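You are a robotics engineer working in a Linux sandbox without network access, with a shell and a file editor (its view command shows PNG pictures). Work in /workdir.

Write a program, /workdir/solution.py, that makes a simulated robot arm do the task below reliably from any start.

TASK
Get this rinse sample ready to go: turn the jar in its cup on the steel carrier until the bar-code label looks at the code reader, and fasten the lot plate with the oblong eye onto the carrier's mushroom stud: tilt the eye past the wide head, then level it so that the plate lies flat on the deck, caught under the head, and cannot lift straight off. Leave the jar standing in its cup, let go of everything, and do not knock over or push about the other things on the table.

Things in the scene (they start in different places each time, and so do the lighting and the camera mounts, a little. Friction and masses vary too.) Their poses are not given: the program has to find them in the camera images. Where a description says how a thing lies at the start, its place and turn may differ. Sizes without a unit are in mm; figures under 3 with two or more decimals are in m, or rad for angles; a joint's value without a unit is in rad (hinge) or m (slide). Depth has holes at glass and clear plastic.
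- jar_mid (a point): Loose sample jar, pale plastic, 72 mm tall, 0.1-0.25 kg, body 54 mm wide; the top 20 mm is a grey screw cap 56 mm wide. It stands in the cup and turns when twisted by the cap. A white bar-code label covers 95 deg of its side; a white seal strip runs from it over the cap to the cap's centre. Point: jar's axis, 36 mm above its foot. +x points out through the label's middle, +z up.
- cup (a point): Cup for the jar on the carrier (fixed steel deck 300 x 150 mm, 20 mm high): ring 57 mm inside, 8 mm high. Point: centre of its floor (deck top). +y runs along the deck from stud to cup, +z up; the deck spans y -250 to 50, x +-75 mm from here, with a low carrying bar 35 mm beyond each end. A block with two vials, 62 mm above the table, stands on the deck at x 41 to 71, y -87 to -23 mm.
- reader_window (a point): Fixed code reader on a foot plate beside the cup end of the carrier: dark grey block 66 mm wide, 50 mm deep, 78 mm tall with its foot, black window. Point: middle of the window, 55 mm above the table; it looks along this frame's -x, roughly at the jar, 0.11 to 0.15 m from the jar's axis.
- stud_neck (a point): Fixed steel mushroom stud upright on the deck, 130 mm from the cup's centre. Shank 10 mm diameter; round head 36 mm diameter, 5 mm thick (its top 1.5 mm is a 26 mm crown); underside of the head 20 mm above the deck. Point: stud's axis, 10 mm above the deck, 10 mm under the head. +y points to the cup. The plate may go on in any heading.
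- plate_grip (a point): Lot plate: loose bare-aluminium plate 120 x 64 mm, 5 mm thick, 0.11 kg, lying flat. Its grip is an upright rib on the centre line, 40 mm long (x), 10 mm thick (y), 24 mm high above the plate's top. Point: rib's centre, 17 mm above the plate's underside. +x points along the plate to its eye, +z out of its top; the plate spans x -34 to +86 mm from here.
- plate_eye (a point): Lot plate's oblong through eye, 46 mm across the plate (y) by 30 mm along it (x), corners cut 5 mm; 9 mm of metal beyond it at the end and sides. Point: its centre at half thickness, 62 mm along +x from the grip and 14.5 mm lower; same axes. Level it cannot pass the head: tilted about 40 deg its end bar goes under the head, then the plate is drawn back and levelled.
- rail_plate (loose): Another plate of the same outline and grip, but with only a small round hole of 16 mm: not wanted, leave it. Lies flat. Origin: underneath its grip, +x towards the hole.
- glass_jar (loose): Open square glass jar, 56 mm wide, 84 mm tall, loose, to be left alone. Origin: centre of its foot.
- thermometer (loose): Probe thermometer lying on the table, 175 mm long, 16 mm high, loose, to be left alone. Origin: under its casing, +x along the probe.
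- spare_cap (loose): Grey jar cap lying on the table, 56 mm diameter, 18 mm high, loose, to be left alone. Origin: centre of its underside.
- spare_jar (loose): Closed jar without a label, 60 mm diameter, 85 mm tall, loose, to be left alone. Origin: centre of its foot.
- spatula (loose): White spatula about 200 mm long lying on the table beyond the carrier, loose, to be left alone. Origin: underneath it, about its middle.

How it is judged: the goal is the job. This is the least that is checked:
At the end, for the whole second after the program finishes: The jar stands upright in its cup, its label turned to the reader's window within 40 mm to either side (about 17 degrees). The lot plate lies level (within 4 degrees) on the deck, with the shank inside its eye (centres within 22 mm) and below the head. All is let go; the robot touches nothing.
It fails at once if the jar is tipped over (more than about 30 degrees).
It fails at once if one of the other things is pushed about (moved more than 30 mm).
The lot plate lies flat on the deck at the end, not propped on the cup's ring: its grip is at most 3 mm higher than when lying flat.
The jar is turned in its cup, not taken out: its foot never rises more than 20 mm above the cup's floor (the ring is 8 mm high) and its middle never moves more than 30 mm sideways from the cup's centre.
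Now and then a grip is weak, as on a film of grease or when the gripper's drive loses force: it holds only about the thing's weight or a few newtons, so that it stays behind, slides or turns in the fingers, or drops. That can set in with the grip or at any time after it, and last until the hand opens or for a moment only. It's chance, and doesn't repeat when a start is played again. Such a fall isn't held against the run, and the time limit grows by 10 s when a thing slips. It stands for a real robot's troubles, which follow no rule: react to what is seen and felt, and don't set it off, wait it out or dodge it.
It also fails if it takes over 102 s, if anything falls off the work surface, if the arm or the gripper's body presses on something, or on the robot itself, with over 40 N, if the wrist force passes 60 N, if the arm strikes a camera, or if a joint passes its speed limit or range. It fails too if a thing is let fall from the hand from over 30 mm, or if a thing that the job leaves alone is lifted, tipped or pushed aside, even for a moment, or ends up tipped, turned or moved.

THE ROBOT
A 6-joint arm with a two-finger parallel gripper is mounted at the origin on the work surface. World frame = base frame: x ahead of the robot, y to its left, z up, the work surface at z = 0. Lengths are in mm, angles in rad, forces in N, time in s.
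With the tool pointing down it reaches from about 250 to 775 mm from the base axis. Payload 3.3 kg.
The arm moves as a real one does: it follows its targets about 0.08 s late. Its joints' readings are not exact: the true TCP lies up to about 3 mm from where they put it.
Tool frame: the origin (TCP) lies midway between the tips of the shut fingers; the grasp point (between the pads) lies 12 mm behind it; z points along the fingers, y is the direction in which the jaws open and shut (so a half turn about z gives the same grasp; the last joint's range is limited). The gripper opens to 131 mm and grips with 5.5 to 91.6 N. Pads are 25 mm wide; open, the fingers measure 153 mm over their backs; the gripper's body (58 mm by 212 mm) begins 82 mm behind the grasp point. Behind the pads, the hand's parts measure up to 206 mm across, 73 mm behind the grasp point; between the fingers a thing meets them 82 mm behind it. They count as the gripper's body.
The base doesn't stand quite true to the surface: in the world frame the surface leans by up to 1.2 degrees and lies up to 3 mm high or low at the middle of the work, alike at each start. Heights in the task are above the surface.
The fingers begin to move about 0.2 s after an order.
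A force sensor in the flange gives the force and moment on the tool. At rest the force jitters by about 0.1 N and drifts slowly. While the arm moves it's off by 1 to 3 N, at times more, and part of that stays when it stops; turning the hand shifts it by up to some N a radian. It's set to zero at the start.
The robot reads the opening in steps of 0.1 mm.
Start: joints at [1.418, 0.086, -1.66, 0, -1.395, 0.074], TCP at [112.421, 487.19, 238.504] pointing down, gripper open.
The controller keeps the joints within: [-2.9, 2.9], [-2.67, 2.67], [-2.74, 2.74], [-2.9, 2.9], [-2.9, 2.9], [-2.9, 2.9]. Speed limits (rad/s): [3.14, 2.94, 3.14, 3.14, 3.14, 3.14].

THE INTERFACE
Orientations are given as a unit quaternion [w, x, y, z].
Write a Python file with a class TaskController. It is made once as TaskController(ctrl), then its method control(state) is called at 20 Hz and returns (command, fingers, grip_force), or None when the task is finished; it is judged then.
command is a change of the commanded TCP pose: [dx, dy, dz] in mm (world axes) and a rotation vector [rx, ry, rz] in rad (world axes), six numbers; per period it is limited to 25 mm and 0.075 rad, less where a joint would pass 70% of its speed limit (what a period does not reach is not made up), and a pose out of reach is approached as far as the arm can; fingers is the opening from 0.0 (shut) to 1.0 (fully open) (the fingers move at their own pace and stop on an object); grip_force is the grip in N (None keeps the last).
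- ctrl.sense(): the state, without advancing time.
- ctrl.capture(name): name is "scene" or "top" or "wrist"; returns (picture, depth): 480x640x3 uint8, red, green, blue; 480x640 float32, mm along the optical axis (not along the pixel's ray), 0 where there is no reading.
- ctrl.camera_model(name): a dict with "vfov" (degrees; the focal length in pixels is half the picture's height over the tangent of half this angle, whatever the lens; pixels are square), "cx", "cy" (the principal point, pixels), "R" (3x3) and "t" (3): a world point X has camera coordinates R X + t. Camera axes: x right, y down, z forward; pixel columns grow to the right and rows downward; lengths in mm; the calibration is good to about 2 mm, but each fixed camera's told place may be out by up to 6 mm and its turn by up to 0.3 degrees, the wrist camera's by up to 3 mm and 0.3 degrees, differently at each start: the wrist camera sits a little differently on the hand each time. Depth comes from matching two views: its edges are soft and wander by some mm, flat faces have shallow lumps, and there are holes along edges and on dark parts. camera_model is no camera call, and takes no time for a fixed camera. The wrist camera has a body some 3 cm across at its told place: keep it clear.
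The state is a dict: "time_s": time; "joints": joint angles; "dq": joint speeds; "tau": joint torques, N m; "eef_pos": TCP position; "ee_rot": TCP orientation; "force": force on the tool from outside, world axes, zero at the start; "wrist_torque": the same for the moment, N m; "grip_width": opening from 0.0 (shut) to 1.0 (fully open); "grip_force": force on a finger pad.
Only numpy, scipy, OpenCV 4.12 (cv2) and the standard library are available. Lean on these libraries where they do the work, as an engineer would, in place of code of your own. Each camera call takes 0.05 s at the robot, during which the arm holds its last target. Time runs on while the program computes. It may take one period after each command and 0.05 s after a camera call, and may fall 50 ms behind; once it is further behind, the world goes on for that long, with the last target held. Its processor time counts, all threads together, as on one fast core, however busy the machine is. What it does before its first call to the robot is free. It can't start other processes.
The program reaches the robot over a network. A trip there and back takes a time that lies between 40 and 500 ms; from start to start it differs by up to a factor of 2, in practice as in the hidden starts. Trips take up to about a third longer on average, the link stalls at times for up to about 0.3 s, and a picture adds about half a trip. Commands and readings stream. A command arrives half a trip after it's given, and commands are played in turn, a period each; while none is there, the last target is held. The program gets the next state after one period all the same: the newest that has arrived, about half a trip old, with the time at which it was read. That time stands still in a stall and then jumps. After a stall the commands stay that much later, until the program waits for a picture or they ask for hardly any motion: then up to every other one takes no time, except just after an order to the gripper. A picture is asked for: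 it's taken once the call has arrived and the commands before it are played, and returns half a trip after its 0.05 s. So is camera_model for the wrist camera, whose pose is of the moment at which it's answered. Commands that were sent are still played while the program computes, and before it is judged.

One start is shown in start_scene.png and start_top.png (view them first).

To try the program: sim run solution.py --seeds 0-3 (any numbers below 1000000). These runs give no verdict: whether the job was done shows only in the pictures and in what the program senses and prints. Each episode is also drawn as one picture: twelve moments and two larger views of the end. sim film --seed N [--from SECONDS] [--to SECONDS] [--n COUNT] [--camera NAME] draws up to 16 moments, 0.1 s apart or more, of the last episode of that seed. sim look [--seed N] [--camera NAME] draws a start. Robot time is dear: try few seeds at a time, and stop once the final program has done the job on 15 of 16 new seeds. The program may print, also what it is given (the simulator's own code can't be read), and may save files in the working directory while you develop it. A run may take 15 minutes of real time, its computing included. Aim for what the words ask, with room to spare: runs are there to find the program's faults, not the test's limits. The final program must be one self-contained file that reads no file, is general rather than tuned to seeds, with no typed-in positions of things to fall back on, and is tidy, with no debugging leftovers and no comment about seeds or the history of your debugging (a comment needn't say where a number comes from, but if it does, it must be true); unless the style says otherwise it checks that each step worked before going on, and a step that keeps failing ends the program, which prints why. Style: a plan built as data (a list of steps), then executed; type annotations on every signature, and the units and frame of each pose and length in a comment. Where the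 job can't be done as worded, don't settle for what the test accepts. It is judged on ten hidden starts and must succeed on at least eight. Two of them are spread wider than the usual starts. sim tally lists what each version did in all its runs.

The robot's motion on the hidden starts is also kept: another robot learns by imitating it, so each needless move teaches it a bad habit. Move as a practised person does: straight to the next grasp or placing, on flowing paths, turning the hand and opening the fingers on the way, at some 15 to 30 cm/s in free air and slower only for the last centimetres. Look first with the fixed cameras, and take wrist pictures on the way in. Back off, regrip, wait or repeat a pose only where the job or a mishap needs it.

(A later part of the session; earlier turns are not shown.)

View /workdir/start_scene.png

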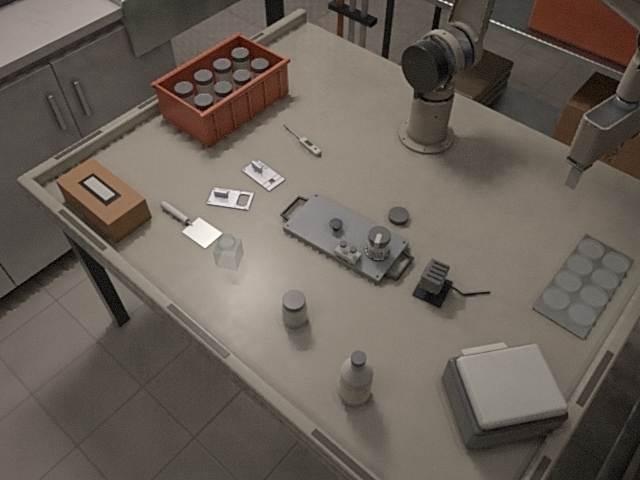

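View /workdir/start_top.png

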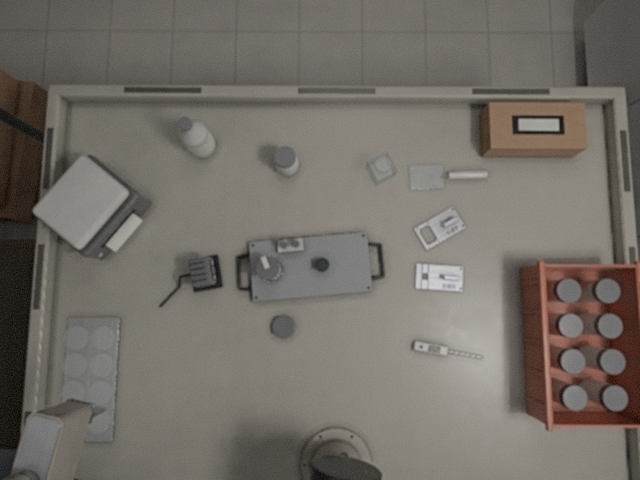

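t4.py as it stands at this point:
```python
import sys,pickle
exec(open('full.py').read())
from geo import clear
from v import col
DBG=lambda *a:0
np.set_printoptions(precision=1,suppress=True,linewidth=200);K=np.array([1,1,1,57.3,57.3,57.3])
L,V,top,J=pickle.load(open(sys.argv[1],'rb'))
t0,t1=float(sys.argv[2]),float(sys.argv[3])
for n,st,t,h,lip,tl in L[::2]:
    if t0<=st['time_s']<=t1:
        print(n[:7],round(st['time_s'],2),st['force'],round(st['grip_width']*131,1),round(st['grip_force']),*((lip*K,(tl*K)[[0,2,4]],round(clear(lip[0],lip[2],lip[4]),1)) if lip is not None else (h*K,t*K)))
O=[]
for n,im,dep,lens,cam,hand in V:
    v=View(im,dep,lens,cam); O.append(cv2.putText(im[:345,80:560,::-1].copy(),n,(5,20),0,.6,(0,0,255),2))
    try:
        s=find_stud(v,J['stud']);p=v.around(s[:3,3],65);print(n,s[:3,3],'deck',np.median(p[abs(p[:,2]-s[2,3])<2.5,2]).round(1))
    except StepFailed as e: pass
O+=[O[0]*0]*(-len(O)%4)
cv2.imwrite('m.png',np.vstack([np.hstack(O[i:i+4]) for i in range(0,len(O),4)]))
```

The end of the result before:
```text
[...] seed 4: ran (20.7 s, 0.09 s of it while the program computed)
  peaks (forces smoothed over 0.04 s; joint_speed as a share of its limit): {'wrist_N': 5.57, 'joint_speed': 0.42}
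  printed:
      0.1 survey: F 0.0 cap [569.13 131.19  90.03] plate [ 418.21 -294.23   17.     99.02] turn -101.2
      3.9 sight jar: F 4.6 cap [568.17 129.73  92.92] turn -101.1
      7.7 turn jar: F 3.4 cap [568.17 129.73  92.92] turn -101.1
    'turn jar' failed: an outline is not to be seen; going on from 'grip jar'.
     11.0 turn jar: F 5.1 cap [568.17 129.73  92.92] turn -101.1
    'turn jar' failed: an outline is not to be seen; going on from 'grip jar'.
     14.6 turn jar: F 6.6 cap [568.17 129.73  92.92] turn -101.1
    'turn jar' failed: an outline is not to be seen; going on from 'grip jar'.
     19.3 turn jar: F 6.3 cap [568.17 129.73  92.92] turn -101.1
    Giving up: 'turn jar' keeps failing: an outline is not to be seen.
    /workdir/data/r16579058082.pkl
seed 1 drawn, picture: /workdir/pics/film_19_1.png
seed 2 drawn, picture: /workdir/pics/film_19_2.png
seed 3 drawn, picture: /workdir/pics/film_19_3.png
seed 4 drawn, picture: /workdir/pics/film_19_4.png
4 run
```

```bash
cd /workdir; cat > t5.py <<'E'
import sys,pickle,numpy as np
np.set_printoptions(precision=1,suppress=True,linewidth=200);K=np.array([1,1,1,57.3,57.3,57.3])
L,V,top,J=pickle.load(open(sys.argv[1],'rb'))
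for n,st,t,h,lip,tl in L[::int(sys.argv[4])]:
    if float(sys.argv[2])<=st['time_s']<=float(sys.argv[3]): print(n[:7],round(st['time_s'],2),st['force'],st['wrist_torque']*100,round(st['grip_width']*131,1),round(st['grip_force'],1),h*K,(t*K)[2:4])
E
python3 t5.py data/r16589517232.pkl 4.3 10.5 3; python3 t5.py data/r16589517232.pkl 14.5 18 2;  python3 t4.py data/r16579058082.pkl 0 0; sim film --seed 1 --from 14.8 --to 17.8 --n 16 --camera wrist
```

View /workdir/m.png

```text
grip ja 4.33 [ 0.6  4.  -0.5] [ 2.6 -2.9 -7.2] 80.2 0.0 [437.8 273.   76.  161.   -0.2   0.2] [ 74.6 161.1]
grip ja 4.48 [0.8 4.3 0.1] [ 2.9 -3.8 -6.3] 80.0 0.0 [438.5 273.1  74.2 161.   -0.1   0.1] [ 74.6 161.1]
grip ja 4.62 [ 0.9  4.1 -0.1] [ 3.2 -4.  -6.9] 76.3 0.0 [438.5 273.1  74.2 161.1  -0.1   0.1] [ 74.6 161.1]
turn ja 4.78 [0.7 4.8 0.8] [10.  -1.1 -6. ] 55.4 15.0 [438.5 273.1  74.2 161.   -0.1   0.1] [ 74.6 160.8]
turn ja 4.92 [0.7 4.7 0.7] [10.1 -2.5 -5.5] 55.4 15.0 [438.5 273.1  74.2 161.   -0.1   0.1] [ 74.6 156.2]
turn ja 5.08 [0.7 4.9 0.8] [ 9.9 -3.7 -6.1] 55.4 15.0 [438.5 273.1  74.2 161.   -0.1   0.1] [ 74.6 146.2]
turn ja 5.22 [ 0.9  4.8 -1.5] [ 2.7 -3.2 -7.1] 55.4 15.0 [438.5 273.1  74.2 160.5  -0.1   0.1] [ 74.6 135. ]
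turn ja 5.36 [ 1.   3.3 -1.5] [ 2.9 -3.2 -4.6] 55.4 15.0 [438.6 273.2  74.5 156.5  -0.1   0.1] [ 74.6 123.8]
turn ja 5.53 [ 1.8  3.6 -1.1] [ 2.6 -4.2 -5.3] 55.4 15.0 [438.6 273.2  74.6 145.1  -0.1   0.1] [ 74.6 112.6]
turn ja 5.63 [ 1.9  3.9 -1.4] [ 2.2 -1.1 -4.6] 55.4 15.0 [438.6 273.2  74.6 137.7  -0.    0.1] [ 74.6 101.5]
turn ja 5.83 [ 1.5  2.4 -1.4] [ 1.8 -3.7 -4. ] 55.4 15.0 [438.7 273.2  74.7 122.8  -0.    0.1] [74.6 90.3]
turn ja 5.97 [-0.3  1.4 -1.9] [ 2.1 -3.7 -1.7] 55.4 15.0 [438.8 273.3  74.8 112.3  -0.    0. ] [74.6 79.1]
turn ja 6.13 [ 1.4  1.8 -1.8] [-0.8 -2.  -1.4] 55.4 15.0 [438.9 273.4  74.8 100.5  -0.    0. ] [74.6 67.9]
turn ja 6.28 [ 0.5  0.7 -1.2] [ 0.4 -3.9 -0. ] 55.4 15.0 [439.  273.5  74.9  89.9  -0.    0. ] [74.6 56.8]
turn ja 6.43 [ 0.8  1.1 -1.3] [-0.6 -2.8  0.5] 55.4 15.0 [439.1 273.5  75.   78.1  -0.   -0. ] [74.6 45.6]
turn ja 6.58 [-1.3  0.4 -1.1] [ 1.1 -2.1  1.8] 55.4 15.0 [439.1 273.5  75.   67.5  -0.   -0. ] [74.6 34.4]
turn ja 6.73 [-1.4 -1.7 -0.8] [ 1.3 -2.1  1.3] 55.4 15.0 [439.1 273.6  75.   55.7  -0.1   0. ] [74.6 23.2]
turn ja 6.87 [-0.7  0.2 -1.7] [ 0.6 -0.5  2.8] 55.4 15.0 [438.9 273.4  74.8  45.8  -0.    0. ] [74.6 12.3]
turn ja 7.03 [-2.  -0.4 -1.8] [-1.5 -0.6  0.9] 55.4 15.0 [438.9 273.4  74.8  33.4  -0.    0. ] [74.6  5.1]
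turn ja 7.18 [-3.8  0.1 -2.4] [ 0.6 -1.8  1.3] 55.4 15.0 [438.9 273.4  74.8  22.2  -0.    0. ] [74.6  3.7]
turn ja 7.32 [-3.8 -1.  -1.3] [-0.5 -1.2 -2.3] 55.4 15.0 [438.9 273.4  74.9  12.6  -0.    0. ] [74.6  3.7]
grip ja 7.97 [-3.4  0.   0.1] [ 1.3 -0.7 -0.7] 79.3 0.0 [439.  273.2  75.3   3.6  -0.1   0. ] [74.6  3.7]
grip ja 8.12 [-3.7 -0.   0.4] [ 1.1  0.7 -0.1] 79.9 0.0 [439.  273.1  75.3   3.6  -0.1   0. ] [74.8  3.7]
grip ja 8.25 [-3.4  0.   0.2] [ 0.7 -2.4 -1.8] 80.0 0.0 [439.  273.2  75.3   3.6  -0.1   0. ] [74.9  3.7]
grip ja 8.4 [-3.3 -0.1  0.3] [ 0.3  0.5 -1.4] 80.0 0.0 [438.9 273.1  75.1   3.6  -0.    0. ] [74.9  3.7]
grip ja 8.58 [-3.6 -0.   0.3] [ 1.1  0.2 -1.8] 80.0 0.0 [439.  273.   75.2   3.6  -0.1  -0. ] [74.9  3.7]
grip ja 8.73 [-3.4 -0.   0.2] [-1.1 -1.7 -3. ] 80.0 0.0 [439.  273.   75.2   3.6  -0.1  -0. ] [74.9  3.7]
grip ja 8.88 [-3.8 -0.2  0.4] [ 2.3 -0.3 -0.7] 76.3 0.0 [439.3 273.2  75.4   3.6  -0.1   0. ] [74.9  3.7]
turn ja 9.03 [-3.6 -0.  -1.6] [-0.1 -1.4 -0.8] 55.4 15.0 [440.  273.7  76.1   3.6  -0.2   0.1] [74.9  3.4]
turn ja 9.17 [-4.7 -0.8  2. ] [-16.7  19.4  -2. ] 55.4 15.0 [440.1 273.8  75.9   3.6  -0.2   0.1] [74.9 -1.1]
turn ja 9.32 [-6.  -1.7  6.1] [-48.   47.9  -2.3] 55.4 15.0 [440.4 274.   75.9   3.6  -0.2   0.1] [74.9 -8. ]
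turn ja 9.48 [-3.7 -0.2  3.7] [-13.8  -0.3   4.2] 55.4 15.0 [440.4 274.1  75.9   2.9  -0.2   0.1] [ 74.9 -10.1]
turn ja 9.62 [-3.7 -0.5  4.4] [-11.7  -6.4   3.5] 55.4 15.0 [440.4 274.3  75.9  -1.8  -0.2   0.1] [ 74.9 -10.1]
sight p 10.31 [-4.4  0.6 -0.1] [ 0.8  0.1 -3.4] 79.6 0.0 [440.3 274.1  75.4 -10.1  -0.1   0. ] [ 75.7 -10.1]
sight p 10.47 [-4.1  0.5 -0.1] [ 0.8 -0.6 -2.2] 80.0 0.0 [440.2 274.1  75.4 -10.1  -0.1   0. ] [ 87.8 -10.1]
grip pl 14.51 [ 0.5  1.4 -0.4] [ 0.7 -3.3 -1.7] 36.0 0.0 [ 518.9 -296.5   42.8   84.9    0.1   -0. ] [15.2 84.2]
grip pl 14.6 [ 1.   1.  -0.9] [ 0.3 -2.9 -1.2] 36.0 0.0 [ 516.9 -296.5   30.8   84.3    0.     0.2] [15.2 84.2]
grip pl 14.7 [ 1.1  0.4 -0.6] [ 1.7 -2.1 -0.9] 36.0 0.0 [ 516.  -296.2   21.    84.2   -0.     0.3] [15.2 84.2]
grip pl 14.81 [ 0.6  0.3 -0.8] [ 1.6 -4.9  1.1] 36.0 0.0 [ 516.1 -296.2   15.9   84.2   -0.     0.3] [15.2 84.2]
grip pl 14.9 [0.6 0.7 0.3] [-0.5 -4.  -0.3] 36.0 0.0 [ 516.4 -296.4   15.2   84.2   -0.     0.3] [15.2 84.2]
grip pl 15.01 [0.3 0.5 0.2] [ 0.8 -4.   0.3] 36.0 0.0 [ 516.5 -296.4   15.2   84.2    0.     0.3] [15.2 84.2]
grip pl 15.09 [0.3 0.6 0.3] [ 1.4 -3.7 -0.7] 35.1 0.0 [ 516.5 -296.4   15.2   84.2    0.     0.3] [15.2 84.2]
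grip pl 15.2 [0.4 0.6 0.2] [ 0.6 -3.7  0.5] 16.2 0.0 [ 516.5 -296.4   15.1   84.2    0.     0.3] [15.2 84.2]
carry p 15.31 [0.5 0.7 1. ] [ -0.8 -12.7   0.3] 9.9 15.0 [ 516.5 -296.4   15.2   84.2    0.     0.3] [16.9 84.2]
carry p 15.4 [0.6 0.7 1.1] [  0.1 -13.    0.2] 9.9 15.0 [ 516.5 -296.4   15.1   84.2    0.     0.3] [24.3 84.2]
carry p 15.51 [0.4 0.8 1.5] [  0.1 -12.2   1.3] 9.9 15.0 [ 516.5 -296.4   15.2   84.2    0.     0.3] [38.4 84.2]
carry p 15.6 [0.4 0.5 1.3] [ -0.7 -12.5   1.6] 9.9 15.0 [ 516.5 -296.5   15.2   84.2    0.     0.3] [54.4 84.4]
carry p 15.71 [ 0.2  0.4 -2. ] [-1.8 -7.9  0.6] 9.9 15.0 [ 516.6 -296.5   15.7   84.2    0.     0.2] [65.7 85.1]
carry p 15.8 [ 1.   0.3 -2.7] [-1.7 -8.3  0. ] 9.9 15.0 [ 515.8 -296.1   18.    84.2   -0.     0.3] [71.4 86.5]
carry p 15.91 [-0.   0.9 -3.5] [ 3.2  2.2 -0.6] 9.9 15.0 [ 513.1 -295.    26.5   84.2   -0.1    0.7] [74.2 88.2]
carry p 16.01 [ 0.6 -1.8 -1.2] [-10.1  -3.2  -1.1] 9.9 15.0 [ 514.2 -295.7   44.1   84.1   -0.1    0.5] [76.7 89.9]
carry p 16.09 [-1.2 -2.9 -1.2] [-18.3   0.9  -1.4] 9.9 15.0 [ 516.3 -293.4   59.4   84.2    0.4    0.1] [79.2 91.6]
carry p 16.19 [ 1.2 -2.4 -0.2] [-20.8 -15.    0.5] 9.9 15.0 [ 518.5 -280.4   72.6   85.     1.5   -0.3] [81.6 93.4]
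carry p 16.3 [ 0.6  1.3 -0.5] [ 3.  -4.5  0.1] 9.9 15.0 [ 515.4 -252.4   77.3   86.6    3.     0. ] [84.1 95.1]
carry p 16.41 [ 1.1  0.9 -1.8] [16.1 -1.5 -2.3] 9.9 15.0 [ 513.2 -220.5   79.4   88.6    4.9    0.1] [86.5 96.8]
carry p 16.51 [-0.8 -0.3 -2.2] [19.1 -3.8 -0.4] 9.9 15.0 [ 511.9 -191.6   81.9   90.4    6.7    0.1] [88.9 98.5]
carry p 16.59 [-0.   1.6 -1.1] [22.5 -2.6 -2. ] 9.9 15.0 [ 511.  -167.7   84.1   91.8    8.2    0.1] [ 91.2 100.3]
carry p 16.7 [ 1.1  1.5 -1.1] [29.6 -2.3 -1.1] 9.9 15.0 [ 509.7 -136.6   86.8   93.7   10.1    0. ] [ 93.5 102. ]
carry p 16.79 [ 0.3  1.5 -0.9] [33.   1.4 -0.9] 9.9 15.0 [ 508.7 -110.2   89.    95.2   11.8   -0. ] [ 95.5 103.5]
carry p 16.92 [2.7 1.2 0.3] [41.5 -1.6  0.9] 9.9 15.0 [508.9 -73.5  92.   97.4  13.9  -0.4] [ 96.9 104.5]
carry p 17.01 [ 1.4  1.1 -0. ] [44.1  5.6 -1. ] 9.9 15.0 [507.6 -46.6  94.2  98.9  15.6  -0.5] [ 97.6 105.1]
carry p 17.07 [ 0.4  1.4 -1.6] [45.9  6.4 -0.7] 9.9 15.0 [506.5 -27.1  95.7 100.1  16.7  -0.5] [ 97.9 105.3]
carry p 17.21 [ 0.5  3.8 -1.4] [58.7  5.7  0.2] 9.9 15.0 [504.6  11.3 100.  102.3  19.   -0.7] [ 98.1 105.4]
carry p 17.26 [ 0.2  2.1 -1.1] [64.6  8.8 -0.1] 9.9 15.0 [503.4  23.5 101.3 103.1  19.7  -0.7] [ 98.1 105.4]
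carry p 17.4 [ 0.3  2.6 -1.2] [68.2 15.2 -1.6] 9.9 15.0 [499.8  46.4 101.5 104.6  21.   -0.5] [ 98.1 105.4]
carry p 17.51 [ 1.   2.4 -1.1] [63.2 12.2 -0.2] 9.9 15.0 [499.3  53.6 101.2 105.   21.5  -0.4] [ 98.1 105.4]
turn jar [535.6   5.   20.6] deck 20.6
turn jar [535.5   4.6  21.1] deck 21.1
turn jar [535.5   4.7  21. ] deck 21.0
picture: /workdir/pics/part_0_1.png
```

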